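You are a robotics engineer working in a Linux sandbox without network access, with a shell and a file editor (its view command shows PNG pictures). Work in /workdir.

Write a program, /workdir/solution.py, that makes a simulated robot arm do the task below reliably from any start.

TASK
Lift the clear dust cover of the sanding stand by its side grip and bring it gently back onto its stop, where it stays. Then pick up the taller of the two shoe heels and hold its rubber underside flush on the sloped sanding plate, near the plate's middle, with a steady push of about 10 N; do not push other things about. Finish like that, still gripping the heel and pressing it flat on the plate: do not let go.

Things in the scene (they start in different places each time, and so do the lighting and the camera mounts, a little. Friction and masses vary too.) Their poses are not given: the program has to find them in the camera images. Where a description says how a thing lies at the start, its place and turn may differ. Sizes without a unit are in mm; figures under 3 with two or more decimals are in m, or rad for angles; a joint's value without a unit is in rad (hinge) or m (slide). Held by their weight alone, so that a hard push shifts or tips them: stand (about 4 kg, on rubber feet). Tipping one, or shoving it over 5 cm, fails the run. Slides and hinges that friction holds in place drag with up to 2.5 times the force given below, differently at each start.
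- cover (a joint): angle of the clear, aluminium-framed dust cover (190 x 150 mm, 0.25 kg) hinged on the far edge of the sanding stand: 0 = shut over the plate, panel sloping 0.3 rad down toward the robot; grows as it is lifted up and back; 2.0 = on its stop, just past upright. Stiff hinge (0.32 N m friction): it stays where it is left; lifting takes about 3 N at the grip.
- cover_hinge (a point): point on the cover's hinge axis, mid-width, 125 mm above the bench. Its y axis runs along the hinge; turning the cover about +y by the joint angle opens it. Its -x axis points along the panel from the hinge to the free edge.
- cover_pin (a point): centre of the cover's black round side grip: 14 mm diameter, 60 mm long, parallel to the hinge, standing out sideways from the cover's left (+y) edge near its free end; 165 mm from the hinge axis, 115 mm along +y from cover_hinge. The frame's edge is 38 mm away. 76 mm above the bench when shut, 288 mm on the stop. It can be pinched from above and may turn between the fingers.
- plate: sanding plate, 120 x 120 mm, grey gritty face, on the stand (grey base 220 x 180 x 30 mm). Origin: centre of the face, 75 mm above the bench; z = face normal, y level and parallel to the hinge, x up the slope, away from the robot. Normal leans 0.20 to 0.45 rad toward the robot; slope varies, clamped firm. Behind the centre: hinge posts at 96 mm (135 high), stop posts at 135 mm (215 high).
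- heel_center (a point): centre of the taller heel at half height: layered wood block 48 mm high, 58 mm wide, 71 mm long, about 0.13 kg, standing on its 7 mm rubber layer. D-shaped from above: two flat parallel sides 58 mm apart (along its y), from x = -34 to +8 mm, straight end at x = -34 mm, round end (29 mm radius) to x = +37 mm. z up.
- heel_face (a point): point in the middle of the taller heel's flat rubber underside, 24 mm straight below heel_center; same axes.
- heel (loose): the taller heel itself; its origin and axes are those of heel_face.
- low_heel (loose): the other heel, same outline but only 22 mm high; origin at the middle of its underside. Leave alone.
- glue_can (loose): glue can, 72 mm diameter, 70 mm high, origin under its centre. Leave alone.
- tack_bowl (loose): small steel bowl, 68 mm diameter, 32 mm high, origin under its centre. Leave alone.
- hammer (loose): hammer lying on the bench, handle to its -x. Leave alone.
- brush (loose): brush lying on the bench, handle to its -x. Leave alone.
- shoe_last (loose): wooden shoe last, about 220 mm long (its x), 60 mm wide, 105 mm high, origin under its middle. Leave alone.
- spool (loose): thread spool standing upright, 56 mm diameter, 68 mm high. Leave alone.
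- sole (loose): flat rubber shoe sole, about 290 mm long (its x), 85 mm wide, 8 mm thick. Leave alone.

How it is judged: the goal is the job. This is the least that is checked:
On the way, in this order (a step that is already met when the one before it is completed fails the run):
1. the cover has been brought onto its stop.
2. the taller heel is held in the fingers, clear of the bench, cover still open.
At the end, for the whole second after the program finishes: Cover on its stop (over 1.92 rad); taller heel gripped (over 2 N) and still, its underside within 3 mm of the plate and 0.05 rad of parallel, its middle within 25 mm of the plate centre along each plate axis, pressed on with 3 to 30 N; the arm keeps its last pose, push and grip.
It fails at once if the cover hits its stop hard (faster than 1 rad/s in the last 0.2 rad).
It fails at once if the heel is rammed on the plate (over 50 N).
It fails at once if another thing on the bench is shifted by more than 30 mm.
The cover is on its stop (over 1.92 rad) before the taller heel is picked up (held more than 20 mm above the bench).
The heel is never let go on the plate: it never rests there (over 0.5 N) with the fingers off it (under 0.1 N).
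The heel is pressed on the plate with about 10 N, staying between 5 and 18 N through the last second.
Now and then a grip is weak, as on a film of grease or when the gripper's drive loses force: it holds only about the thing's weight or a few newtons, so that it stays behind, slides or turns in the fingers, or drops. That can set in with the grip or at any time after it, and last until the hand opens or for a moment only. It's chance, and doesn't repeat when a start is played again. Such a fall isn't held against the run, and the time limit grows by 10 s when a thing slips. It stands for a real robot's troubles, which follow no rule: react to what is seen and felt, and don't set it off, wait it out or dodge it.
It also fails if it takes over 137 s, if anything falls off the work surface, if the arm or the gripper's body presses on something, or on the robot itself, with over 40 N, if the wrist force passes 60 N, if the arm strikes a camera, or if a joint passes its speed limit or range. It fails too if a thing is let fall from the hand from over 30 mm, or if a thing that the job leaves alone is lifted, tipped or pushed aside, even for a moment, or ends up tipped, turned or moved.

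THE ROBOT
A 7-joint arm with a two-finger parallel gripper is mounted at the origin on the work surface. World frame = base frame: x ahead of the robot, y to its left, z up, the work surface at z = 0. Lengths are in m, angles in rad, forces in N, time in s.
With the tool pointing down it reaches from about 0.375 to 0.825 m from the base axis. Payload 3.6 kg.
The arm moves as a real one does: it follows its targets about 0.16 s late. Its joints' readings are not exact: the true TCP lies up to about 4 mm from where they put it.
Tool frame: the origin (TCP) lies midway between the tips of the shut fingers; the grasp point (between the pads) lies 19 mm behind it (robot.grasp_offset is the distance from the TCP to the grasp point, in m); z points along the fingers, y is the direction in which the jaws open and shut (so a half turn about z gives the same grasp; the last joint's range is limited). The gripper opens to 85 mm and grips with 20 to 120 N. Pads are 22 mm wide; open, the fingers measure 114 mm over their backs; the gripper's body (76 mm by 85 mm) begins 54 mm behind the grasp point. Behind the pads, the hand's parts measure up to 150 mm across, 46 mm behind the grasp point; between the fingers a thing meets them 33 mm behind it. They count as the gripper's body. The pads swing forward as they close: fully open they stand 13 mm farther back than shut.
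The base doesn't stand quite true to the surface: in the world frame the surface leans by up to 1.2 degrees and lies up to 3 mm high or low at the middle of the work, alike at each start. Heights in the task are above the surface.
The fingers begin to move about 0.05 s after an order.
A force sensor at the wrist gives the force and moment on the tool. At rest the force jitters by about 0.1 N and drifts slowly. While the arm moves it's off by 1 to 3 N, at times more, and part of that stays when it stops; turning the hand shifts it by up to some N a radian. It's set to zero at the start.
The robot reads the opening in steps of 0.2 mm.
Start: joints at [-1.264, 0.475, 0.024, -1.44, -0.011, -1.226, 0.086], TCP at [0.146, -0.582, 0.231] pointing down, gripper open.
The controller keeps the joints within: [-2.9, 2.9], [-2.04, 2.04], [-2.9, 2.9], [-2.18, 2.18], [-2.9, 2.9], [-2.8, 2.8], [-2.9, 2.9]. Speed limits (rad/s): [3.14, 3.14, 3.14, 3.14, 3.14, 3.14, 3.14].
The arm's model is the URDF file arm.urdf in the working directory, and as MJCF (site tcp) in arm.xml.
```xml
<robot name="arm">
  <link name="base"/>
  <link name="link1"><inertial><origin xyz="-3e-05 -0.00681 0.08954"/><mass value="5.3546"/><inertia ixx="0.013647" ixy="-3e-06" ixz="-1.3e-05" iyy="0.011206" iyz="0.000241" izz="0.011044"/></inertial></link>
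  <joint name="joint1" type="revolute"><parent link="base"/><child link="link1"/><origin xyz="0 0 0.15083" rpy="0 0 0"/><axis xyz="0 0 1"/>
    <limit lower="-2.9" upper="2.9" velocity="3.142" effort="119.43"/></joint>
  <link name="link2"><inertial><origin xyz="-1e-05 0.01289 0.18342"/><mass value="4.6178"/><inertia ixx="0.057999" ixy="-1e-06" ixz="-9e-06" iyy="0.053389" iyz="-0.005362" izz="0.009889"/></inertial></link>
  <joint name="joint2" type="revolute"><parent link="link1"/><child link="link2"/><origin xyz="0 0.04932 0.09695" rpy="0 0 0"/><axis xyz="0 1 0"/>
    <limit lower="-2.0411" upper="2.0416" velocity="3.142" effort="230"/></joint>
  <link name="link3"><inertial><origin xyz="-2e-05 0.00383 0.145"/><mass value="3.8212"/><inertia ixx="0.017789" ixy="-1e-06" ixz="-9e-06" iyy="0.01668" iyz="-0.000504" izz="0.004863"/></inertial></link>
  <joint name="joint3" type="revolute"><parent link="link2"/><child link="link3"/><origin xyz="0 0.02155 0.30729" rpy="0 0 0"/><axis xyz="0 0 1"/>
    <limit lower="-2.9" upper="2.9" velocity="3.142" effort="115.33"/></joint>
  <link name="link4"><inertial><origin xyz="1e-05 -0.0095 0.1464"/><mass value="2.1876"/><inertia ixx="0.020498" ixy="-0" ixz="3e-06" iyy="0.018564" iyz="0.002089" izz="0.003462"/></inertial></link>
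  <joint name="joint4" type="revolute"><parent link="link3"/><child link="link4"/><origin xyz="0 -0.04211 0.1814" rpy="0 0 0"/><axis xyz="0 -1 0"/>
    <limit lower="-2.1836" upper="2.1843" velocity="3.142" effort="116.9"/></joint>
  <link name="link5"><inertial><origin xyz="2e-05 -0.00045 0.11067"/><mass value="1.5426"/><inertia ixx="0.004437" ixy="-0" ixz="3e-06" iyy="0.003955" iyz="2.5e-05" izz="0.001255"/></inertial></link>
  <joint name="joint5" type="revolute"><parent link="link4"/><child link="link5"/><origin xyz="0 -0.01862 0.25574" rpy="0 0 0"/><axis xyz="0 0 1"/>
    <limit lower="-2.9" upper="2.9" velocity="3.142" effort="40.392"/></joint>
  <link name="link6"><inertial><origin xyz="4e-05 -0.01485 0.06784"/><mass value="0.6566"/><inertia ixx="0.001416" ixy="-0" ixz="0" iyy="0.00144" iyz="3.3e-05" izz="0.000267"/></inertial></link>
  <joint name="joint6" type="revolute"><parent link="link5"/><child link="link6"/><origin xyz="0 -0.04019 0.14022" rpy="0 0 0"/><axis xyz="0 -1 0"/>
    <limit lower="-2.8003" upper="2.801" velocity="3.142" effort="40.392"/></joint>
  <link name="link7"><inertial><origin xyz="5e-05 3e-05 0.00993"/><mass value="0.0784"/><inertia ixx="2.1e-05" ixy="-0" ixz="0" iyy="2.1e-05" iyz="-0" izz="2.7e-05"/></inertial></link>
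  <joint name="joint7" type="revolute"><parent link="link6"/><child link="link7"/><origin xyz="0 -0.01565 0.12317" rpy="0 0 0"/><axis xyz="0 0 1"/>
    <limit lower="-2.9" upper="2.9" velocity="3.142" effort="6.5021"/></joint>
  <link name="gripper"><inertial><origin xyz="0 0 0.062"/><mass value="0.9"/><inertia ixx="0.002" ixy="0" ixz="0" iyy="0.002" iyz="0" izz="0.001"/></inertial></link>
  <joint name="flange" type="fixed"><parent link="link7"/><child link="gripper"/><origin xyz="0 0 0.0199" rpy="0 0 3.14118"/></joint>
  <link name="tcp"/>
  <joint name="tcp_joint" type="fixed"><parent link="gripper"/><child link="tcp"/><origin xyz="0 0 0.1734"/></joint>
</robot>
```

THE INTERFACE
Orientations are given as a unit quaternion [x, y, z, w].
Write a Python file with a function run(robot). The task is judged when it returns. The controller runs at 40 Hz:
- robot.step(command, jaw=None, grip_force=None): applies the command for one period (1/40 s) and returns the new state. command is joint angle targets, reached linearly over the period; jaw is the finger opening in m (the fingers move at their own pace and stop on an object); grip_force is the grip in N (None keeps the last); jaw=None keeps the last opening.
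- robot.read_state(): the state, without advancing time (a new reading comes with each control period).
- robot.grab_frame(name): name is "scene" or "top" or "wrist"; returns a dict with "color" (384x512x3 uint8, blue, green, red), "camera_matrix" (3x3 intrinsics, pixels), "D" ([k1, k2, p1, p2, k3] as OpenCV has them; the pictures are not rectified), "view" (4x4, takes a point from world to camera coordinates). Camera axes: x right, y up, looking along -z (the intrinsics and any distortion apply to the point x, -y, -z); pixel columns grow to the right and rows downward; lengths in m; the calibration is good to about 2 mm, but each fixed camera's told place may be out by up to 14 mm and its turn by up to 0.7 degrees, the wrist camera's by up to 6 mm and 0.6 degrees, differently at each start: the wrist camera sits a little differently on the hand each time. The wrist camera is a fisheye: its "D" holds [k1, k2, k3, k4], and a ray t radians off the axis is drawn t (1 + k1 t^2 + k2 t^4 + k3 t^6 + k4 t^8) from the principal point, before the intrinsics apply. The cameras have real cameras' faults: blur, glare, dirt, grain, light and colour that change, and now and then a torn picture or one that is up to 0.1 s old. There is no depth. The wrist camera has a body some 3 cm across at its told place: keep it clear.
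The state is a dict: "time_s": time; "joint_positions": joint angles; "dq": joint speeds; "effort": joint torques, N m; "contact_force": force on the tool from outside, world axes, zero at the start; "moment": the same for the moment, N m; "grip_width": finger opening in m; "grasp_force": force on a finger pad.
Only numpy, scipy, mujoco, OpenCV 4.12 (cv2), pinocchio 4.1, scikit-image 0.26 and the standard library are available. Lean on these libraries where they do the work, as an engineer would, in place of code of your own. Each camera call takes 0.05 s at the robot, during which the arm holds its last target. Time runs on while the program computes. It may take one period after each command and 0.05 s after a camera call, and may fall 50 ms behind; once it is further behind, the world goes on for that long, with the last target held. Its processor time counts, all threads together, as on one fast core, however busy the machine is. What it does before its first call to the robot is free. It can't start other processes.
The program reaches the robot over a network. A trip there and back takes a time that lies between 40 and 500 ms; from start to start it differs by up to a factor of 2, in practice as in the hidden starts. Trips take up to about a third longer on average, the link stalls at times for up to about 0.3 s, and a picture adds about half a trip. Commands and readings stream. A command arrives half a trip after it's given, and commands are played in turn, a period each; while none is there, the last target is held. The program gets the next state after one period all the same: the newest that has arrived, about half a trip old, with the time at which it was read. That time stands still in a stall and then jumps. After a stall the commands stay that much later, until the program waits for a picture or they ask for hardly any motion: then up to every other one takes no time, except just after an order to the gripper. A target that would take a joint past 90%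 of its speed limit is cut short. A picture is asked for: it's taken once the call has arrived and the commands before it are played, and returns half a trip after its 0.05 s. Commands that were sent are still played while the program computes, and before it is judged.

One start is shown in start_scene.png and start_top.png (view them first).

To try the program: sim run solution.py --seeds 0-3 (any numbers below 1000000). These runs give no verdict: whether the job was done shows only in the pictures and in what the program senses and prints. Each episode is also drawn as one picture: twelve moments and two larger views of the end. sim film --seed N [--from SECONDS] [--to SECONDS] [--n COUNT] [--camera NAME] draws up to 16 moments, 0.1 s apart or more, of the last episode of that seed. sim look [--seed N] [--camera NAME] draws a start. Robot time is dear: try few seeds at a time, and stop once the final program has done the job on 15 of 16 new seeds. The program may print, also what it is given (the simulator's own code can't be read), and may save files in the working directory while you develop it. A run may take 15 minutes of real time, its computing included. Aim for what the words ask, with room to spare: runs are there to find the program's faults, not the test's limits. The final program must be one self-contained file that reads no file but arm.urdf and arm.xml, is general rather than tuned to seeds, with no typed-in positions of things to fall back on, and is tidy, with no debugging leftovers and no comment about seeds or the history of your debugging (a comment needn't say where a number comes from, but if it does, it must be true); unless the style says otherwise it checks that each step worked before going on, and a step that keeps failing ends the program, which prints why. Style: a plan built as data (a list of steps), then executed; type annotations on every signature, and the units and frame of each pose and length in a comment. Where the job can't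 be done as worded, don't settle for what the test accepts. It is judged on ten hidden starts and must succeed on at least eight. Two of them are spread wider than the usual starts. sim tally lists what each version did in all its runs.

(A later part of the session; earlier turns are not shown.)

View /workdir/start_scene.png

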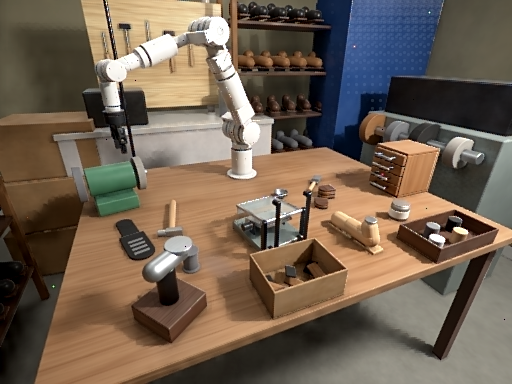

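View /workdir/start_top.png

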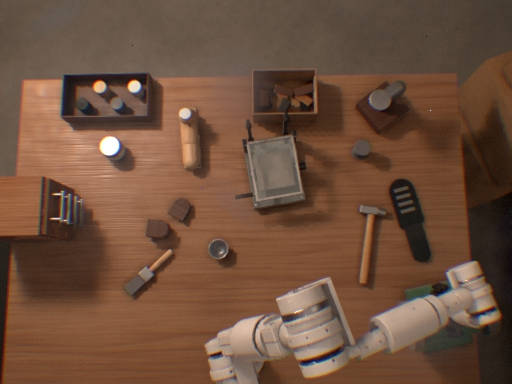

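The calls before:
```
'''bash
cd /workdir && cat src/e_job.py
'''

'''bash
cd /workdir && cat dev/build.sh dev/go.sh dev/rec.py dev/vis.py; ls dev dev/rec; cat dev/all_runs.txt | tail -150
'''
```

```text
# ---------------------------------------------------------------- moving about the stand

CAMERA = np.array([0.0855, -0.025, -0.143])   # m, tool frame: nominal place of the wrist camera
SIGHT = np.array([-0.184, 0.0, 0.983])        # tool frame: line of sight through the middle of the view past the hand
CRUISE_HEIGHT = 0.35                          # m, world z of the TCP that clears the open cover and the clutter
# Balls that enclose the camera, the fingers, the gripper's body and the wrist: x, y, z (tool frame) and radius, m.
HAND = np.array([(*CAMERA, 0.024), (0, 0.042, -0.025, 0.018), (0, -0.042, -0.025, 0.018), (0, 0.05, -0.065, 0.028),
                 (0, -0.05, -0.065, 0.028), (0, 0, -0.10, 0.05), (0, 0, -0.14, 0.05), (0, 0, -0.18, 0.05),
                 (0, 0, -0.22, 0.05), (0, 0, -0.27, 0.06), (0, 0, -0.32, 0.075)])
HAND_AND_HEEL = np.vstack([HAND, (0, 0, -0.008, 0.05)])


@dataclass(frozen=True)
class Rival:
    """Something that may be the taller heel."""
    scene: Scene
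    doubt: float    # m by which it may lie off its place in `scene`
    margin: float   # by how much the taller heel has fitted it better than the lower one so far


@dataclass
class Job:
    """What the steps share."""
    arm: Arm
    grasp_offset: float                           # m from the TCP back to the grasp point
    scene: Scene = field(default_factory=Scene)
    top: Picture | None = None
    pictures: list[Picture] = field(default_factory=list)   # the latest wrist pictures of the thing being located
    areas: list[Array] = field(default_factory=list)        # m, world x, y: where to look for the heel, in turn
    rivals: list[Rival] = field(default_factory=list)       # candidates for the taller heel, best first
    idle: Array = field(default_factory=lambda: np.zeros(6))   # N, N m, world: the wrist sensor without contact
    hold: Array = field(default_factory=pose)     # tool pose in the heel frame
    spin: float = 0.0                             # rad, the heel's turn about the plate's normal when pressed
    stripes: Stripes | None = None                # how the heel looked when the jaws had just shut
    home: Array = field(default_factory=pose)     # world pose at which the heel last stood on the bench
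    unslipped: bool = True                        # the last picture showed the heel as it was gripped


@dataclass(frozen=True)
class Viewpoint:
    """Where to put the wrist camera, relative to the frame of the thing looked at."""
    yaw: float        # rad, direction of the tool's x axis
    lean: float       # rad, how far the hand leans over toward its camera's side (negative: the other way)
    distance: float   # m from the camera to the thing


def clearance(scene: Scene, tools: Sequence[Array], balls: Array = HAND) -> float:
    """Least gap (m) between the stand with its cover and the `balls`, over the tool poses; never too large."""
    poses = scene.poses()
    centres = np.array([apply(tool, balls[:, :3]) for tool in tools])
    return min(float(((apply(np.linalg.inv(poses[solid.body]), centres) @ solid.faces[:, :3].T
                       + solid.faces[:, 3]).max(axis=-1) - balls[:, 3]).min())
               for solid in FRAME_SOLIDS + COVER_SOLIDS)


def travel(job: Job, tool: Array) -> None:
    """Take the empty hand to a tool pose: directly if that clears the stand, else over the top."""
    arm = job.arm
    end = arm.kinematics.solve(tool)
    if end is not None and clearance(job.scene, [arm.kinematics.forward(joints)
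                                                 for joints in np.linspace(arm.joints, end, 25)]) > 0.02:
        arm.swing(end)
        return
    above = arm.kinematics.solve(raised(tool, CRUISE_HEIGHT))
    if above is None:
        raise StepFailed("the way there is out of reach")
    arm.glide(raised(arm.target, CRUISE_HEIGHT))
    arm.swing(above)
    arm.glide(tool)


def look(job: Job, frame: Array, view: Viewpoint) -> Picture:
    """Picture of the origin of `frame`, with as much of the view's lean as reach and the stand allow."""
    for share, farther in product((1.0, 0.75, 0.5, 0.25, 0.0, -0.25, 1.5), (0.0, 0.04, 0.08)):
        tool = (frame @ pose(turn=(0, 0, view.yaw)) @ pose(turn=(0, share * view.lean, 0))
                @ pointing_down((0, 0, 0), 0) @ pose(-CAMERA - (view.distance + farther) * SIGHT))
        if clearance(job.scene, [tool]) > 0.025 and job.arm.kinematics.solve(tool) is not None:
            travel(job, tool)
            return job.arm.picture()
    raise StepFailed("no viewpoint within reach")


def over_stand(job: Job, point: Vector) -> Array:
    """World pose with the stand's axes and its origin at `point` (m, stand frame)."""
    return job.scene.poses()["stand"] @ pose(point)


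# ---------------------------------------------------------------- steps: the cover

PIN_GRIP = 20.0       # N, light enough for the side grip to turn between the pads
PIN_OPENING = 0.045   # m


def survey_bench(job: Job) -> None:
    """Find the stand roughly in the top picture, and the areas where the heels may be."""
    job.top = job.arm.picture("top")
    job.scene, score = spot_stand(job.scene, job.top)
    print('  top', job.scene.values['stand'], score)
    if score < 0.4:
        raise StepFailed(f"the stand is not recognised from above (score {score:.2f})")
    job.areas = heel_areas(job.scene, job.top)


def locate_stand(job: Job) -> None:
    """Measure the stand and its cover from three sides."""
    job.arm.glide(raised(job.arm.target, CRUISE_HEIGHT - 0.03), 0.3)
    centre = over_stand(job, (0.015, 0.015, 0.11))
    views = Viewpoint(-1.3, 0.3, 0.42), Viewpoint(0.0, -0.3, 0.42), Viewpoint(np.pi / 2, 0.4, 0.42)
    scene, support = fit_stand(job.scene, [look(job, centre, view) for view in views])
    print('  stand', {k: scene.values[k] for k in ('mount', 'bench', 'stand', 'cover')}, support)
    if support < 0.3:
        raise StepFailed(f"the stand's outline does not fit the pictures (support {support:.2f})")
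    job.scene = scene


def pin_hold(job: Job, angle: float, lean: float, slack: float = 0.0) -> Array:
    """Tool pose that pinches the side grip from above with the cover at `angle` (rad).

    `lean` (rad) tips the hand away from the robot; `slack` (m) moves it away from the hinge."""
    poses = job.scene.changed(cover=angle).poses()
    hold = poses["stand"] @ pose(turn=(0, lean, 0)) @ pointing_down((0, 0, 0), np.pi / 2)
    hold[:3, 3] = apply(poses["cover"], PIN + (-slack, 0.003, 0))
    return hold @ pose((0, 0, job.grasp_offset))


def reachable_lean(job: Job, angle: float) -> float:
    """The least lean (rad) with which the arm comfortably reaches the side grip with the cover at `angle` (rad)."""
    for lean in (0.0, 0.1, -0.1, 0.2, -0.2, 0.3, -0.3):
        hold = pin_hold(job, angle, lean)
        if all(job.arm.kinematics.solve(hold @ pose((0, 0, -back)), margin=0.08) is not None for back in (0, 0.07)):
            return lean
    raise StepFailed("the side grip is out of reach")


def grip_pin(job: Job) -> None:
    """Pinch the cover's side grip."""
    arm, angle = job.arm, job.scene.values["cover"][0]
    hold = pin_hold(job, angle, reachable_lean(job, angle))
    arm.send(arm.joints, jaw=PIN_OPENING, grip_force=PIN_GRIP)
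    travel(job, hold @ pose((0, 0, -0.07)))
    arm.glide(hold, 0.1)
    arm.settle()
    job.idle = arm.wrench(4)
    width = arm.close(PIN_GRIP)
    print('  pin width', width, arm.state['grasp_force'], arm.wrench(3)[:3] - job.idle[:3])
    if abs(width - PIN_DIAMETER) > 0.004:
        raise StepFailed(f"the side grip is not between the fingers (opening {1e3 * width:.0f} mm)")


def swing_cover(job: Job) -> None:
    """Carry the side grip round the hinge, then creep on until the stop is felt."""
    arm, start = job.arm, job.scene.values["cover"][0]
    leans = reachable_lean(job, start), reachable_lean(job, STOP_ANGLE)
    to_hinge = np.linalg.inv(over_stand(job, HINGE))
    give = 0.0   # m away from the hinge, yielded to the radial force

    def advance(goal: float) -> tuple[float, float]:
        """One period toward the angle `goal` (rad); the angle (rad) the hand has reached, and the drag (N) there."""
        nonlocal give
        grip = apply(to_hinge @ arm.tool(), (0, 0, -job.grasp_offset))
        now = np.arctan2(grip[2], -grip[0]) + SHUT_SLOPE
        job.scene = job.scene.changed(cover=now)
        if not -0.005 < arm.state["grip_width"] - PIN_DIAMETER < 0.01:
            raise StepFailed("the side grip slipped in the fingers")
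        inward, _, along = (arm.wrench(4) - job.idle)[:3] @ job.scene.poses()["cover"][:3, :3]
        give = np.clip(give - 2e-4 * PERIOD * (inward - np.clip(inward, -3, 3)), -0.005, 0.005)
        # The turning grip rolls toward the fingertips, which near upright means a wider arc for the hand.
        rolled = 0.0065 * (np.clip(goal, 0.8, 1.8) - np.clip(start, 0.8, 1.8))
        arm.track(pin_hold(job, goal, np.interp(goal, (start, STOP_ANGLE), leans), give + rolled))
        return now, -along

    angle = max(start, STOP_ANGLE - 0.025)
    for share in eased(1.5 + 2.8 * (angle - start)):
        advance(start + share * (angle - start))
    drags = []
    for _ in range(round(8 / PERIOD)):
        reached, drag = advance(angle)
        if reached > max(STOP_ANGLE - 0.12, start + 0.01):
            drags.append(drag)
        if reached > STOP_ANGLE + 0.04 or (len(drags) > 12 and drag > np.median(drags) + 2.0):
            break
        # The readings come late: the farther the target is ahead of them, the slower it goes.
        angle += PERIOD * (0.04 if angle < reached + 0.014 else 0.009)
    print('  stop at', reached, drag, np.median(drags), give)
    for share in eased(0.3):
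        advance(angle + share * (reached - 0.003 - angle))


def release_pin(job: Job) -> None:
    """Let go of the side grip and draw the hand up clear of it."""
    job.arm.open(PIN_OPENING)
    job.arm.glide(job.arm.target @ pose((0, 0, -0.07)))


def check_cover(job: Job) -> None:
    """Measure the cover's angle from the side; it must be on its stop."""
    job.arm.glide(raised(job.arm.target, CRUISE_HEIGHT))
    job.pictures = [look(job, over_stand(job, (0.01, 0, 0.14)), Viewpoint(np.pi / 2 + 0.2, 0.55, 0.46))]
    scene, _ = refine(job.scene, job.pictures, FRAME_SOLIDS + COVER_SOLIDS, ["stand"], (6, 4))
    scene = fit_cover(scene, job.pictures, np.arange(0, STOP_ANGLE + 0.01, 0.02))
    job.scene, support = refine(scene, job.pictures, FRAME_SOLIDS + COVER_SOLIDS, ("stand", "cover"), (5, 3))
    angle = job.scene.values["cover"][0]
    print('  cover', job.scene.values['stand'], angle, support)
    if angle < STOP_ANGLE - 0.05:
        raise StepFailed(f"the cover stands at {angle:.2f} rad, short of its stop")


def measure_plate(job: Job) -> None:
    """Measure the plate's slope from the side and from the front. The press corrects what error is left."""
    job.arm.send(job.arm.joints, jaw=HEEL_OPENING)
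    pictures = job.pictures + [look(job, over_stand(job, (0, 0, 0.1)), Viewpoint(0.3, -0.45, 0.44))]
    scene, _ = refine(job.scene, pictures, FRAME_SOLIDS + COVER_SOLIDS, ("stand", "cover"), (5, 3))
    fits = [refine(scene.changed(slope=slope), pictures, PLATE_SOLIDS, ("slope", "bloom"), (4, 3))
            for slope in np.linspace(*SLOPE_RANGE, 4)]
    scene, support = max(((fit, support["slab"]) for fit, support in fits), key=itemgetter(1))
    print('  plate', scene.values['stand'], scene.values['slope'], support)
    slope = scene.values["slope"][0] if support > 0.25 else np.mean(SLOPE_RANGE)
    job.scene = scene.changed(slope=np.clip(slope, *SLOPE_RANGE))


# ---------------------------------------------------------------- steps: fetching the heel

HEEL_GRASP = (-0.006, 0.0, 0.035)   # m, heel frame: high on the flat sides, to spare the neighbours
HEEL_OPENING = 0.072   # m
HEEL_GRIP = 60.0       # N
HARD_GRIP = 120.0      # N, once the heel has slipped
CARRY_HEIGHT = 0.14    # m, world z of the TCP: the heel just clears the shoe last
HOVER = pose((-0.05, 0, -0.215))   # m, tool frame at the grasp: camera over the heel, fingers above all clutter


def find_heel(job: Job) -> None:
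    """Survey the next likely area from two sides and rank what may be the taller heel."""
    if not job.areas:
        raise StepFailed("the top picture shows no more places where a heel may be")
    area = job.areas.pop(0)
    centre = pose((*area, 0.03), (0, 0, np.arctan2(area[1], area[0]) / 2))
    pictures = [look(job, centre, view) for view in (Viewpoint(0, -0.55, 0.5), Viewpoint(0, 0.1, 0.48))]
    rated = []
    for guess in heel_guesses(replace(job.scene, heel_on_plate=False), pictures, area):
        if top_busyness(guess, pictures) > 2.0:
            continue
        scene, tall = fit_heel(guess, pictures, TALL, 0.008)
        low = fit_heel(guess, pictures, LOW, 0.024)[1] if tall > 0.36 else 1.0
        print('  cand', scene.values['heel'], round(tall, 2), round(low, 2), round(top_busyness(scene, pictures), 2))
        if tall > low - 0.1:
            rated.append((Rival(scene, 0.02, tall - low), 2 * tall - low))
    job.rivals = [rival for rival, _ in sorted(rated, key=itemgetter(1), reverse=True)[:3]]
    if not job.rivals:
        raise StepFailed("no heel of the taller one's height in this area")


def press_pose(job: Job, hold: Array, spin: float, gap: float, tilt: Vector = (0, 0)) -> Array:
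    """Tool pose with the heel `gap` (m) off the plate's middle, turned by `spin` about the plate's z (rad)
    and by `tilt` about its x and y (rad)."""
    return job.scene.poses()["plate"] @ pose((0, 0, gap), (*tilt, 0)) @ pose(turn=(0, 0, spin)) @ hold


def can_press(job: Job, hold: Array, spin: float) -> bool:
    """Whether the arm reaches the plate with this hold and spin, clear of the cover, with room to correct the tilt."""
    tools = [press_pose(job, hold, spin, gap, (0, tilt)) for gap, tilt in ((0, -0.06), (0, 0.06), (0.03, 0), (0.06, 0))]
    return (clearance(job.scene, tools) > 0.006
            and all(job.arm.kinematics.solve(tool, margin=0.03) is not None for tool in tools))


def choose_hold(job: Job) -> bool:
    """Choose a grip on the heel's flat sides with both the pick and the press in reach and clear, if there is one."""
    poses = job.scene.poses()
    toward = poses["stand"][:2, 3] - poses["heel"][:2, 3]
    # The camera's side of the hand best faces the stand, the one tall thing whose shape is known.
    off_course = abs(wrap(heading(poses["heel"]) - 0.7 * np.arctan2(toward[1], toward[0])))
    flips = (0.0, np.pi) if off_course < np.pi / 2 else (np.pi, 0.0)
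    for pitch, flip in product((0.0, 0.08, -0.08, 0.16, -0.16, 0.24, -0.24, 0.32), flips):
        hold = (pose(HEEL_GRASP, (0, 0, flip)) @ pose(turn=(0, pitch, 0)) @ pointing_down((0, 0, 0), 0)
                @ pose((0, 0, job.grasp_offset)))
        grasp = poses["heel"] @ hold
        way = [grasp @ HOVER, pose(0.18 * poses["heel"][:3, 2]) @ grasp, grasp]
        tools = [between(start, end, share) for start, end in pairwise(way) for share in np.linspace(0, 1, 6)]
< truncated lines 278-300 >
...2), round(top_busyness(job.scene, close), 2))
        if tall > 0.36 and tall - low + rival.margin > 0.03 and top_busyness(job.scene, close) < 2.0:
            if abs(wrap(change[2])) < 0.2 and np.hypot(*change[:2]) < 0.015:
                return
            if rival.doubt > 0.012:
                job.rivals.insert(0, Rival(job.scene, 0.012, rival.margin))
    raise StepFailed("none of the candidates proves to be the taller heel, within reach")


def check_held(arm: Arm) -> None:
    """Raise if the fingers have shut on nothing."""
    if arm.state["grip_width"] < HEEL_WIDTH - 0.006:
        raise HeelLost("the heel is not in the fingers")


def check_grip(arm: Arm) -> None:
    """Raise if the heel is lost, sits askew, or is held too weakly."""
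    check_held(arm)
    if arm.state["grip_width"] > HEEL_WIDTH + 0.004:
        raise StepFailed("the heel sits askew in the fingers")
    if max(state["grasp_force"] for state in arm.readings[-6:]) < 0.8 * HEEL_GRIP:
        raise StepFailed("the grip on the heel has gone weak")


def heel_pose(job: Job, tool: Array) -> Array:
    """World pose of the gripped heel at a tool pose."""
    return tool @ np.linalg.inv(job.hold)


def lifted(job: Job, tool: Array) -> Array:
    """The tool pose moved along the heel's own z until the TCP is at carrying height."""
    up = heel_pose(job, tool)[:3, 2]
    return pose(up * max(0.0, CARRY_HEIGHT - tool[2, 3]) / up[2]) @ tool


def grip_heel(job: Job) -> None:
    """Lower the hand round the heel, shut it, and note how the heel looks in the fingers."""
    arm, heel = job.arm, job.scene.poses()["heel"]
    if not job.scene.heel_on_plate:
        job.home = heel
    arm.glide(heel @ pose((0, 0, 0.18)) @ job.hold)
    arm.glide(heel @ pose((0, 0, 0.04)) @ job.hold)
    arm.glide(heel @ job.hold, 0.08)
    arm.settle()
    before = arm.wrench(4)
    width = arm.close(HEEL_GRIP)
    print('  heel width', width, arm.state['grasp_force'], (arm.wrench(3)[:3] - before[:3]) @ heel[:3, :3])
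    job.stripes = Stripes(job.scene, arm.picture())
    check_grip(arm)


def lift_heel(job: Job) -> None:
    """Lift the heel just clear, so little that it stays between the pads if it lags, and see that it came along."""
    job.arm.glide(job.scene.poses()["heel"] @ pose((0, 0, 0.014)) @ job.hold, 0.04)
    if not any(job.stripes.in_place(job.arm.picture()) for _ in range(2)):
        raise StepFailed("the heel slipped in the fingers as it was lifted")


def passable(job: Job, route: Sequence[Array], gap: float) -> bool:
    """Whether straight moves through the tool poses stay in reach and `gap` (m) clear of the stand."""
    tools = [between(start, end, share) for start, end in pairwise(route) for share in np.linspace(0, 1, 16)]
    if clearance(job.scene, tools, HAND_AND_HEEL) < gap:
        return False
    joints = job.arm.joints
    for tool in tools:
        joints = job.arm.kinematics.follow(tool, joints, rounds=12)
        if joints is None:
            return False
    return True


def carry(job: Job, end: Array) -> None:
    """Carry the heel low, round the open cover, until the tool is at pose `end`."""
    start = lifted(job, job.arm.target)
    side = np.sign((np.linalg.inv(job.scene.poses()["stand"]) @ job.home)[1, 3])
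    routes = [[start, end]]
    for x, y, share in product((-0.04, -0.08, -0.13), (0.17, 0.24), (0.5, 1.0, 0.0)):
        via = between(start, end, share)
        via[:3, 3] = over_stand(job, (x, side * y, CARRY_HEIGHT))[:3, 3]
        routes.append([start, via, end])
    needed = min(0.02, clearance(job.scene, [start, end], HAND_AND_HEEL) - 0.002)
    route = next((route for route in routes if passable(job, route, needed)), None)
    if route is None:
        raise StepFailed("no clear way to carry the heel")
    print('  route', len(route), needed)
    for tool in route:
        job.arm.glide(tool)


def carry_heel(job: Job) -> None:
    """Bring the heel over the plate and see whether it still sits in the fingers as it did."""
    carry(job, press_pose(job, job.hold, job.spin, gap=0.06))
    job.arm.glide(press_pose(job, job.hold, job.spin, gap=0.03))
    job.unslipped = job.stripes.in_place(job.arm.picture())


# ---------------------------------------------------------------- steps: the press

PUSH = 10.0                 # N
SENSOR = (0, 0, -0.19)      # m, tool frame: the point about which the wrist sensor gives the moment
CONTACT_STIFFNESS = 45e3    # N/m between the plate and the hand's measured pose
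EDGE = 0.025                # m from the heel's middle: a centre of pressure beyond this is on the rim
CENTRAL = 0.022             # m: one within this shows the whole underside bearing


def feel(job: Job, periods: int = 3) -> tuple[Array, float, Array]:
    """The heel's world pose by the readings, the push on it (N), and the centre of pressure (m, heel frame)."""
    tool = job.arm.tool()
    heel = heel_pose(job, tool)
    force, moment = np.split(job.arm.wrench(periods) - job.idle, 2)
    moment = (moment + np.cross(apply(tool, SENSOR) - heel[:3, 3], force)) @ heel[:3, :3]
    push = float(force @ heel[:3, 2])
    return heel, push, np.clip(np.array([-moment[1], moment[0], 0]) / max(push, 1), -0.037, 0.037)


def zero_sensor(job: Job) -> None:
    """Come to rest, clear of everything, and take the wrist sensor's reading there as zero."""
    job.arm.settle(0.002)
    job.arm.wait(0.2)
    job.idle = job.arm.wrench(8)


def lower(job: Job, surface: Array, clear: float, floor: float, lead: float) -> bool:
    """Move the heel down the z axis of `surface` until it touches (True) or has sunk to `floor` (False).

    Heights are of the heel's origin, in m over the surface. Below `clear` the target runs only `lead` (m) ahead of
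    the readings, so that however late they come the first push stays near 10 N for each mm of lead."""
    arm, to_surface = job.arm, np.linalg.inv(surface)
    start = arm.target
    top = goal = (to_surface @ heel_pose(job, start))[2, 3]
    for _ in range(round(20 / PERIOD)):
        heel, push, _ = feel(job)
        height = (to_surface @ heel)[2, 3]
        touching = push > (2.0 if height < clear + 0.003 else 5.0)
        if touching or height < floor:
            return touching
        goal = min(goal, max(goal - 0.012 * PERIOD, min(height, clear) - lead))
        arm.track(pose((goal - top) * surface[:3, 2]) @ start)
    return False


def build_push(job: Job) -> tuple[Array, float]:
    """From a touch, press on until the push is reached and steady, or the heel clearly stands on its rim.

    Only ever inward: joint friction makes a push hard to take back. Gives the centre of pressure (m, plate frame,
    as it would lie unloaded) and the push (N)."""
    arm, plate = job.arm, job.scene.poses()["plate"]
    to_plate = np.linalg.inv(plate)
    first = (to_plate @ feel(job)[0])[2, 3]
    pushes, still = [], 0.0
    for i in range(round(10 / PERIOD)):
        heel, push, centre = feel(job, 5)
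        pushes.append(push)
        if i % 40 == 39: print('     %.2f F %.1f cop %s h %.2f cmd %.2f' % (arm.state['time_s'], push, (centre[:2] * 1e3).round(), 1e3 * (to_plate @ heel)[2, 3], 1e3 * (to_plate @ heel_pose(job, arm.target))[2, 3]))
        if first - (to_plate @ heel)[2, 3] > 0.0025:
            raise StepFailed("the heel slides in the fingers under the push")
        contact = apply(to_plate @ heel, centre) + (0, 0, push / CONTACT_STIFFNESS)
        level = len(pushes) > 24 and push - pushes[-20] < 1.0
        if (len(pushes) > 12 and push > 6 and abs(contact[0]) > EDGE) or (level and still > 1.2):
            return contact, push
        step = 8e-5 * (PUSH - push) * PERIOD if level and push < PUSH - 1.3 else 0.0
        still = 0.0 if step else still + PERIOD
        arm.track(pose(-step * plate[:3, 2]) @ arm.target)
    raise StepFailed("the push does not build up")


def press_flush(job: Job) -> None:
    """Touch the plate, correcting the tilt between touches, until the heel bears flat with the right push.

    A touch on the heel's upper or lower rim is answered by tipping over to the other rim; the line through the two
    contacts is then the plate's slope. What remains shows in the centre of pressure."""
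    arm, plate = job.arm, job.scene.poses()["plate"]
    tilt = np.zeros(2)                    # rad about the plate's x and y
    clear, lead = 0.007, 0.0012           # m, as in lower()
    rims: list[Array] = []                # m, plate frame: contacts on the rim
    bracketed = False
    gains, last = np.array([0.12, 0.13]), np.zeros(2)   # rad of tilt per m of pressure off centre, and that offset
    zero_sensor(job)
    if not job.unslipped and lower(job, plate, clear=0.03, floor=0.009, lead=0.002):
        raise StepFailed("the heel has slipped far down in the fingers")
    for touches in range(1, 9):
        if not lower(job, plate, clear, floor=-0.009, lead=lead):
            raise StepFailed("the plate is not felt where it was seen")
        contact, push = build_push(job)
        print('  touch', arm.state['time_s'], 'tilt', tilt, 'clear', round(clear * 1e3, 2), contact * 1e3, round(push, 1))
        flush = np.abs(contact[:2]).max() < CENTRAL or (bracketed and touches > 4)
        if flush and abs(push - PUSH) < (2.5 if touches < 5 else 5):
            return
        plane = tilt.copy()               # the plate's tilt, taken where it brings the next touch soonest
        across = [rim for rim in rims if rim[0] * contact[0] < 0]
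        lead = 0.0007
        gains[last * contact[:2] < 0] *= 0.6
        last = contact[:2]
        if bracketed or abs(contact[0]) <= EDGE:
            tilt[1] -= gains[0] * contact[0]
        elif across:
            run_x, run_y, rise = contact - across[-1]
            plane[1] = tilt[1] = -(rise - tilt[0] * run_y) / run_x
            bracketed, last = True, last * (0, 1)
            gains[0] = 0.12
        else:
            tilt[1] -= np.sign(contact[0]) * 0.03 * 1.6 ** len(rims)
            rims.append(contact)
            lead = 0.0012
        tilt[0] += gains[1] * contact[1]
        if np.abs(tilt).max() > 0.2:
            raise StepFailed("the heel has turned in the fingers")
        clear = contact[2] + plane[1] * contact[0] - plane[0] * contact[1] + 0.037 * np.hypot(*(tilt - plane)) + 3e-4
        off = press_pose(job, job.hold, job.spin, clear + 0.005, tilt)
        if clearance(job.scene, [off]) < 0.002:
            raise StepFailed("the hand would meet the cover")
        arm.glide(off)
        zero_sensor(job)
    raise StepFailed("the heel does not come to bear flat with the right push")


def hold_still(job: Job) -> None:
    """Keep the last target and see the push stay as it is."""
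    pushes = []
    for _ in range(round(0.8 / PERIOD)):
        job.arm.send(job.arm.joints)
        pushes.append(feel(job)[1])
    if min(pushes) < 6.5 or max(pushes) > 15.5:
        raise StepFailed(f"the push wanders between {min(pushes):.1f} and {max(pushes):.1f} N")
    print(f"The heel is flush on the plate, pressed on with {pushes[-1]:.1f} N.", feel(job, 10)[2])


# ---------------------------------------------------------------- recovery

def set_down(job: Job, place: Array) -> None:
    """Lower the heel onto the world pose `place` by touch, since it may hang low in the fingers."""
    zero_sensor(job)
    lower(job, place, clear=0.024, floor=0.005, lead=0.0022)


def let_go(job: Job) -> None:
    """Open the hand, draw it up, and note where the heel must now be."""
    arm, heel = job.arm, heel_pose(job, job.arm.tool())
    arm.watch = None
    arm.open(HEEL_OPENING)
    arm.glide(lifted(job, arm.target))
    on_plate = np.abs((np.linalg.inv(job.scene.poses()["plate"]) @ heel)[:2, 3]).max() < 0.06
    scene = replace(job.scene, heel_on_plate=on_plate).changed(heel=(*heel[:2, 3], heading(heel)))
    job.rivals = [Rival(scene, doubt=0.04, margin=0.05)]
    job.areas.insert(0, heel[:2, 3])


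def put_down(job: Job) -> None:
    """Give up a bad grip where it was taken."""
    job.arm.watch = check_held
    with suppress(HeelLost):
        set_down(job, job.scene.poses()["heel"])
    let_go(job)


def take_back(job: Job) -> None:
    """Give up a bad grip on the bench, where the heel came from: it must not be left on the plate."""
    arm = job.arm
    arm.watch = check_held
    with suppress(HeelLost):
        arm.send(arm.joints, grip_force=HARD_GRIP)
        carry(job, lifted(job, job.home @ job.hold))
        arm.glide(job.home @ pose((0, 0, 0.04)) @ job.hold)
        set_down(job, job.home)
    let_go(job)


# ---------------------------------------------------------------- the plan

@dataclass(frozen=True)
class Step:
    """One entry of the plan. Each action checks its own outcome and raises StepFailed."""
    action: Callable[[Job], None]
    resume: Callable[[Job], None] | None = None      # the step to go on from after a failure; None: this one
    recover: Callable[[Job], None] | None = None     # done first, after a failure
    watch: Callable[[Arm], None] | None = None       # checked in every control period of the step
    tries: int = 3                                   # failures after which the program gives up


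PLAN = [
    Step(survey_bench),
    Step(locate_stand),
    Step(grip_pin, resume=release_pin),
    Step(swing_cover, resume=release_pin, tries=4),
    Step(release_pin),
    Step(check_cover, resume=grip_pin, tries=5),
    Step(measure_plate),
    Step(find_heel, tries=4),
    Step(aim_at_heel, resume=find_heel, tries=4),
    Step(grip_heel, resume=aim_at_heel, recover=put_down, tries=4),
    Step(lift_heel, resume=aim_at_heel, recover=put_down, watch=check_grip, tries=4),
    Step(carry_heel, resume=aim_at_heel, recover=take_back, watch=check_grip),
    Step(press_flush, resume=aim_at_heel, recover=take_back, watch=check_grip),
    Step(hold_still, resume=aim_at_heel, recover=take_back, watch=check_grip),
]


def run(robot: Any) -> None:
    """Execute the plan; a step that keeps failing ends the program."""
    job = Job(Arm(robot), robot.grasp_offset)
    actions = [step.action for step in PLAN]
    failures = [0] * len(PLAN)
    index = 0
    while index < len(PLAN):
        step = PLAN[index]
        print(f"{job.arm.state['time_s']:5.1f} s  {step.action.__name__}")
        job.arm.watch = step.watch
        try:
            step.action(job)
            index += 1
            continue
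        except StepFailed as failure:
            print(f"         failed: {failure}")
        job.arm.watch = None
        failures[index] += 1
        try:
            if step.recover:
                step.recover(job)
        except StepFailed as failure:
            print(f"Giving up: could not recover, because {failure}.")
            return
        if failures[index] >= step.tries:
            print(f"Giving up: {step.action.__name__} failed {failures[index]} times.")
            return
        index = actions.index(step.resume or step.action)
```

```text
cd /workdir; cat src/*.py > solution.py; cat solution.py dev/rec.py > dev/prog.py
#!/bin/bash
# usage: go.sh program seeds ; names the recordings by seed
cd /workdir; sim run $1 --seeds $2 > dev/last.txt 2>&1
awk '/^seed [0-9]+:/{s=$2; sub(":","",s)} /REC dev/{print $2, s}' dev/last.txt | while read f s; do mv $f dev/rec/$3$s.pkl; done
cat dev/last.txt >> dev/all_runs.txt; grep -v -e "REC dev" -e "printed:" -e " drawn, " dev/last.txt | sed "s/np.float..//g; s/array//g; s/(forces smoothed.*limit)//" | sed -E "s/([0-9]\.[0-9]{4})[0-9]+/\1/g"

# ---- recorder
import pickle as _pk, time as _tm, traceback as _tb, hashlib as _hl
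np.set_printoptions(precision=4,suppress=True,linewidth=170)
class _Rec:
    def __init__(s,r): s.r=r; s.frames=[]; s.log=[]; s.grasp_offset=r.grasp_offset; s.a=s.b=0; s.name='dev/rec/%d.pkl'%int(_tm.time()*1e6%1e12); print('REC',s.name)
    def read_state(s): return s.r.read_state()
    def step(s,q,jaw=None,grip_force=None):
        st=s.r.step(q,jaw=jaw,grip_force=grip_force); s.log.append((np.array(q),st,jaw,grip_force))
        if len(s.log)%40==0: s.dump()
        return st
    def grab_frame(s,n):
        f=s.r.grab_frame(n); g=dict(f); g['name']=n; g['state']=s.r.read_state(); g['i']=len(s.log); s.frames.append(g); s.dump(); return f
    def dump(s):
        with open(s.name,'ab') as o: _pk.dump((s.frames[s.a:],s.log[s.b:]),o)
        s.a,s.b=len(s.frames),len(s.log)
_run=run
def run(robot):
    r=_Rec(robot)
    try: _run(r)
    except Exception: print(_tb.format_exc())
    r.dump()
import sys,pickle,time
sys.path.insert(0,'/workdir'); sys.path.insert(0,'/workdir/dev')
import numpy as np, cv2
np.set_printoptions(precision=4,suppress=True,linewidth=170)
from solution import *
from show import sheet
def draw(scene,pic,solids,scale=2,crop=None,im=None):
    if im is None: im=cv2.resize(pic.colour,None,fx=scale,fy=scale,interpolation=cv2.INTER_CUBIC)
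    e=outline(pic,scene.camera(pic),solids,scene.poses())
    for p,n,d in zip(e.pixels,e.normals,e.dark):
        c=((p+.5)*scale-.5); cv2.circle(im,tuple((c*8).astype(int).tolist()),8,(0,255,0) if d else (0,0,255),-1,cv2.LINE_AA,3)
    if crop:
        c=((e.pixels.min(0)+e.pixels.max(0))/2*scale).astype(int) if len(e.pixels) else np.array([256,192])*scale
        return cv2.getRectSubPix(im,(crop[0],crop[1]),(float(c[0]),float(c[1])))
    return im

def load(n):
    F,L=[],[]
    with open(f'/workdir/dev/rec/{n}.pkl','rb') as o:
        while True:
            try: a,b=pickle.load(o)
            except Exception: break
            F+=a; L+=b
    return F,L
def pics(F): return [Picture(f,f['name']=='wrist') for f in F]
dev:
all_runs.txt
build.sh
c1.pkl
c1.py
c1_body.py
calib.py
go.sh
k.py
last.txt
lib.py
m.png
m2.png
probe.py
probe_1799219702066.pkl
probe_1799219702761.pkl
prog.py
rec
rec.py
show.py
t.py
t2.py
t_heel.py
t_top.py
tops
vis.py
x1.py
x2.py

dev/rec:
a1.pkl
a2.pkl
b1.pkl
c0.pkl
d3.pkl
d4.pkl
e3.pkl
e30.pkl
e5.pkl
f13.pkl
f28.pkl
f6.pkl
f7.pkl
f9.pkl
g25.pkl
seat_589.pkl
      cand [0.69   0.1844 2.3974] 0.26 1.0 1.89
      cand [ 0.6374  0.3856 -0.7434] 0.32 1.0 0.11
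     37.0 s  aim_at_heel
      hold 0.0 0.0 0.0
      close [ 0.5316  0.2913 -1.9573] [ 0.0027 -0.0009  0.0008] 0.69 0.48 0.61
     41.3 s  grip_heel
      heel width 0.056953 68.15028995275497 [-1.0097 -0.0748 11.6605]
     45.7 s  lift_heel
      stripes 0 0.8 0.42
     47.3 s  carry_heel
      route 2 0.02
      stripes 0 0.58 0.21
     53.1 s  press_flush
         58.45 F 17.5 cop [  9. -21.] h 3.23 cmd 2.30
      touch 58.7083 tilt [0. 0.] clear 7.0 [  8.0386 -19.8534   3.6183] 17.5
         62.38 F 12.6 cop [  9. -16.] h 3.22 cmd 2.71
      touch 62.6333 tilt [-0.0026 -0.001 ] clear 4.02 [  8.926  -15.1361   3.5368] 12.6
         66.03 F 12.7 cop [  4. -26.] h 3.17 cmd 2.65
      touch 66.3583 tilt [-0.0045 -0.002 ] clear 3.87 [  2.1837 -26.3203   3.5674] 12.8
         69.88 F 12.7 cop [ 15. -16.] h 3.08 cmd 2.56
      touch 70.1333 tilt [-0.008  -0.0023] clear 3.87 [ 13.5995 -15.7526   3.5124] 12.8
         73.67 F 12.9 cop [  7. -19.] h 3.02 cmd 2.48
      touch 73.9333 tilt [-0.01   -0.0039] clear 3.75 [  7.3245 -19.5581   3.557 ] 12.9
     73.9 s  hold_still
    The heel is flush on the plate, pressed on with 13.0 N. [ 0.0069 -0.0193  0.    ]
    REC dev/rec/222642052.pkl
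seed 13: ran (86.75 s, 4.41 s of it while the program computed)
  peaks (forces smoothed over 0.04 s; joint_speed as a share of its limit): {'wrist_N': 15.63, 'joint_speed': 0.44}
  printed:
      0.0 s  survey_bench
      top [ 0.5595 -0.1625 -0.08  ] 0.5805839896202087
      0.0 s  locate_stand
      stand {'mount': array([-0.0024,  0.0001,  0.0007, -0.0046, -0.0029, -0.0078]), 'bench': array([ 0.0036, -0.0082, -0.0046]), 'stand': array([ 0.5415, -0.1742, -0.1005]), 'cover': array([0.2851])} 0.6280687343815043
     10.2 s  grip_pin
      pin width 0.013012999999999999 22.057078778743744 [ 4.0872 -0.6147 -2.0739]
     16.3 s  swing_cover
      stop at 1.9975389925280977 5.957080253578309 3.781162472104535 -8.813746332817163e-05
     25.9 s  release_pin
     27.2 s  check_cover
      cover [ 0.5419 -0.1753 -0.1048] 1.9943731349506024 {'cover': 0.5762535535920195, 'stand': 0.6500816129822352}
     29.1 s  measure_plate
      plate [ 0.5415 -0.1737 -0.1016] [0.2213] 0.8356216501383809
     32.4 s  find_heel
      cand [ 0.645  -0.4584 -2.0067] 0.48 0.35 0.89
      cand [ 0.6703  0.1281 -3.3248] 0.34 1.0 1.62
      cand [0.8022 0.1504 0.0209] 0.37 0.39 0.91
     39.5 s  aim_at_heel
      hold 0.0 3.141592653589793 0.0
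             failed: the way there is out of reach
     39.5 s  find_heel
      cand [ 0.5109  0.4061 -0.2018] 0.59 0.69 1.28
             failed: no heel of the taller one's height in this area
     48.8 s  find_heel
      cand [ 0.6227  0.2808 -2.9504] 0.74 0.42 0.66
      cand [ 0.5409  0.4209 -0.2406] 0.56 0.78 1.58
      cand [0.6371 0.4324 1.7512] 0.37 0.34 0.1
      cand [0.669  0.1747 2.9955] 0.38 0.43 1.58
     56.3 s  aim_at_heel
      hold 0.0 3.141592653589793 0.0
      close [ 0.6209  0.2818 -2.9543] [-0.0019  0.001  -0.0039] 0.76 0.49 0.42
     60.5 s  grip_heel
      heel width 0.056783999999999994 68.46115247346461 [-0.3046 -0.8053 10.4149]
     65.5 s  lift_heel
      stripes 0 0.96 0.47
     67.3 s  carry_heel
      route 3 0.011387690263982947
      stripes -1 0.81 0.43
     73.6 s  press_flush
         79.49 F 15.9 cop [-10.  16.] h 3.64 cmd 2.56
      touch 79.75 tilt [0. 0.] clear 7.0 [ 10.6254 -15.1195   3.9981] 15.9
         83.94 F 9.1 cop [  3. -19.] h 3.69 cmd 3.12
      touch 84.2 tilt [-0.002  -0.0013] clear 4.38 [-1.8791 19.2313  3.8699] 9.1
     84.2 s  hold_still
    The heel is flush on the plate, pressed on with 9.0 N. [ 0.0033 -0.0199  0.    ]
    REC dev/rec/222666870.pkl
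seed 25: stopped at 36.73 s: the force at the wrist passed 60 N (36.73 s, 1.57 s of it while the program computed)
  peaks (forces smoothed over 0.04 s; joint_speed as a share of its limit): {'wrist_N': 60.45, 'joint_speed': 0.43}
  printed:
      0.0 s  survey_bench
      top [ 0.5365 -0.3095 -0.08  ] 0.5971944332122803
      0.0 s  locate_stand
      stand {'mount': array([-0.0124, -0.0025,  0.0212,  0.0165,  0.0326, -0.0604]), 'bench': array([-0.0276, -0.0376, -0.0194]), 'stand': array([ 0.5607, -0.3069,  0.0028]), 'cover': array([0.0577])} 0.4524446183357138
      9.1 s  grip_pin
      pin width 0.010646999999999998 8.072376474738121 [-2.5638  0.8181 -0.0491]
     14.3 s  swing_cover
      stop at 2.027728710779351 7.477700577731275 5.515100783662698 -0.005
     29.5 s  release_pin
     30.7 s  check_cover
      cover [ 0.5589 -0.3037  0.0354] 1.929091201938525 {'cover': 0.22765659959993628, 'stand': 0.34889333662129113}
             failed: the cover stands at 1.93 rad, short of its stop
     33.3 s  grip_pin
seed 28: ran (70.78 s, 3.59 s of it while the program computed)
  peaks (forces smoothed over 0.04 s; joint_speed as a share of its limit): {'wrist_N': 17.67, 'joint_speed': 0.46}
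  printed:
      0.0 s  survey_bench
      top [ 0.4655 -0.0535 -0.16  ] 0.6275119185447693
      0.0 s  locate_stand
      stand {'mount': array([ 0.0053,  0.0005, -0.0012, -0.0141, -0.0019,  0.0027]), 'bench': array([-0.0014, -0.0115, -0.0068]), 'stand': array([ 0.4685, -0.0717, -0.203 ]), 'cover': array([0.1094])} 0.5968478816925322
      8.9 s  grip_pin
      pin width 0.013182 22.234307527542114 [ 1.4601 -1.3825  1.1224]
     14.2 s  swing_cover
      stop at 1.9852895955239958 7.205871157910403 5.1477469165633245 0.0017462806834285052
     24.8 s  release_pin
     26.0 s  check_cover
      cover [ 0.4715 -0.0719 -0.206 ] 1.991350471183308 {'stand': 0.626516816820409, 'cover': 0.7046232508937585}
     28.3 s  measure_plate
      plate [ 0.4714 -0.0708 -0.2039] [0.2266] 0.84095981259361
     31.0 s  find_heel
      cand [0.6408 0.4081 0.2611] 0.36 0.35 0.62
      cand [0.6228 0.2934 2.6682] 0.53 0.36 0.5
      cand [ 0.6651  0.1978 -3.1701] 0.4 0.47 1.05
      cand [0.4686 0.375  2.5119] 0.38 0.52 0.86
      cand [ 0.5843 -0.0666  1.4752] 0.37 0.44 1.53
     37.7 s  aim_at_heel
      hold 0.16 3.141592653589793 0.5
      close [0.6221 0.2956 2.6638] [-0.0007  0.0022 -0.0045] 0.51 0.37 0.54
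     41.4 s  grip_heel
      heel width 0.057122 68.51305961608887 [-0.2648 -0.6901 10.4691]
     45.7 s  lift_heel
      stripes 0 0.79 0.49
     47.2 s  carry_heel
      route 3 0.013218010269876896
      stripes -1 0.5 0.37
     52.7 s  press_flush
      touch 57.45 tilt [0. 0.] clear 7.0 [-31.5899  -5.0853   3.2067] 11.7
      touch 60.825 tilt [-0.0007  0.03  ] clear 4.62 [45.7644 -6.1331  1.8352] 10.6
         64.17 F 8.9 cop [-15. -18.] h 2.67 cmd 2.06
      touch 64.425 tilt [-0.0015  0.0177] clear 2.97 [ 2.8766 22.0947  2.7784] 8.9
         68.13 F 9.3 cop [ 5. -1.] h 2.64 cmd 2.00
      touch 68.375 tilt [0.0003 0.0174] clear 3.23 [-3.6378 -1.8126  2.9104] 9.3
     68.4 s  hold_still
    The heel is flush on the plate, pressed on with 9.3 N. [0.0036 0.0009 0.    ]
    REC dev/rec/222808253.pkl
seed 6 drawn, picture: /workdir/pics/film_18_6.png
seed 7 drawn, picture: /workdir/pics/film_18_7.png
seed 9 drawn, picture: /workdir/pics/film_18_9.png
seed 13 drawn, picture: /workdir/pics/film_18_13.png
seed 25 drawn, picture: /workdir/pics/film_18_25.png
seed 28 drawn, picture: /workdir/pics/film_18_28.png
6 run
seed 25: ran (11.81 s, 1.54 s of it while the program computed)
  peaks (forces smoothed over 0.04 s; joint_speed as a share of its limit): {'wrist_N': 1.89, 'joint_speed': 0.43}
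  printed:
    REC dev/rec/222855386806.pkl
      0.0 s  survey_bench
      top [ 0.5365 -0.3095 -0.08  ] 0.5971944332122803
      0.0 s  locate_stand
      stand {'mount': array([-0.0127,  0.0029,  0.0201,  0.0202,  0.0481, -0.0911]), 'bench': array([-0.0244, -0.0374, -0.0266]), 'stand': array([ 0.5577, -0.3048,  0.0345]), 'cover': array([0.0615])} 0.47572849668439116
seed 25 drawn, picture: /workdir/pics/film_19_25.png
1 run
```

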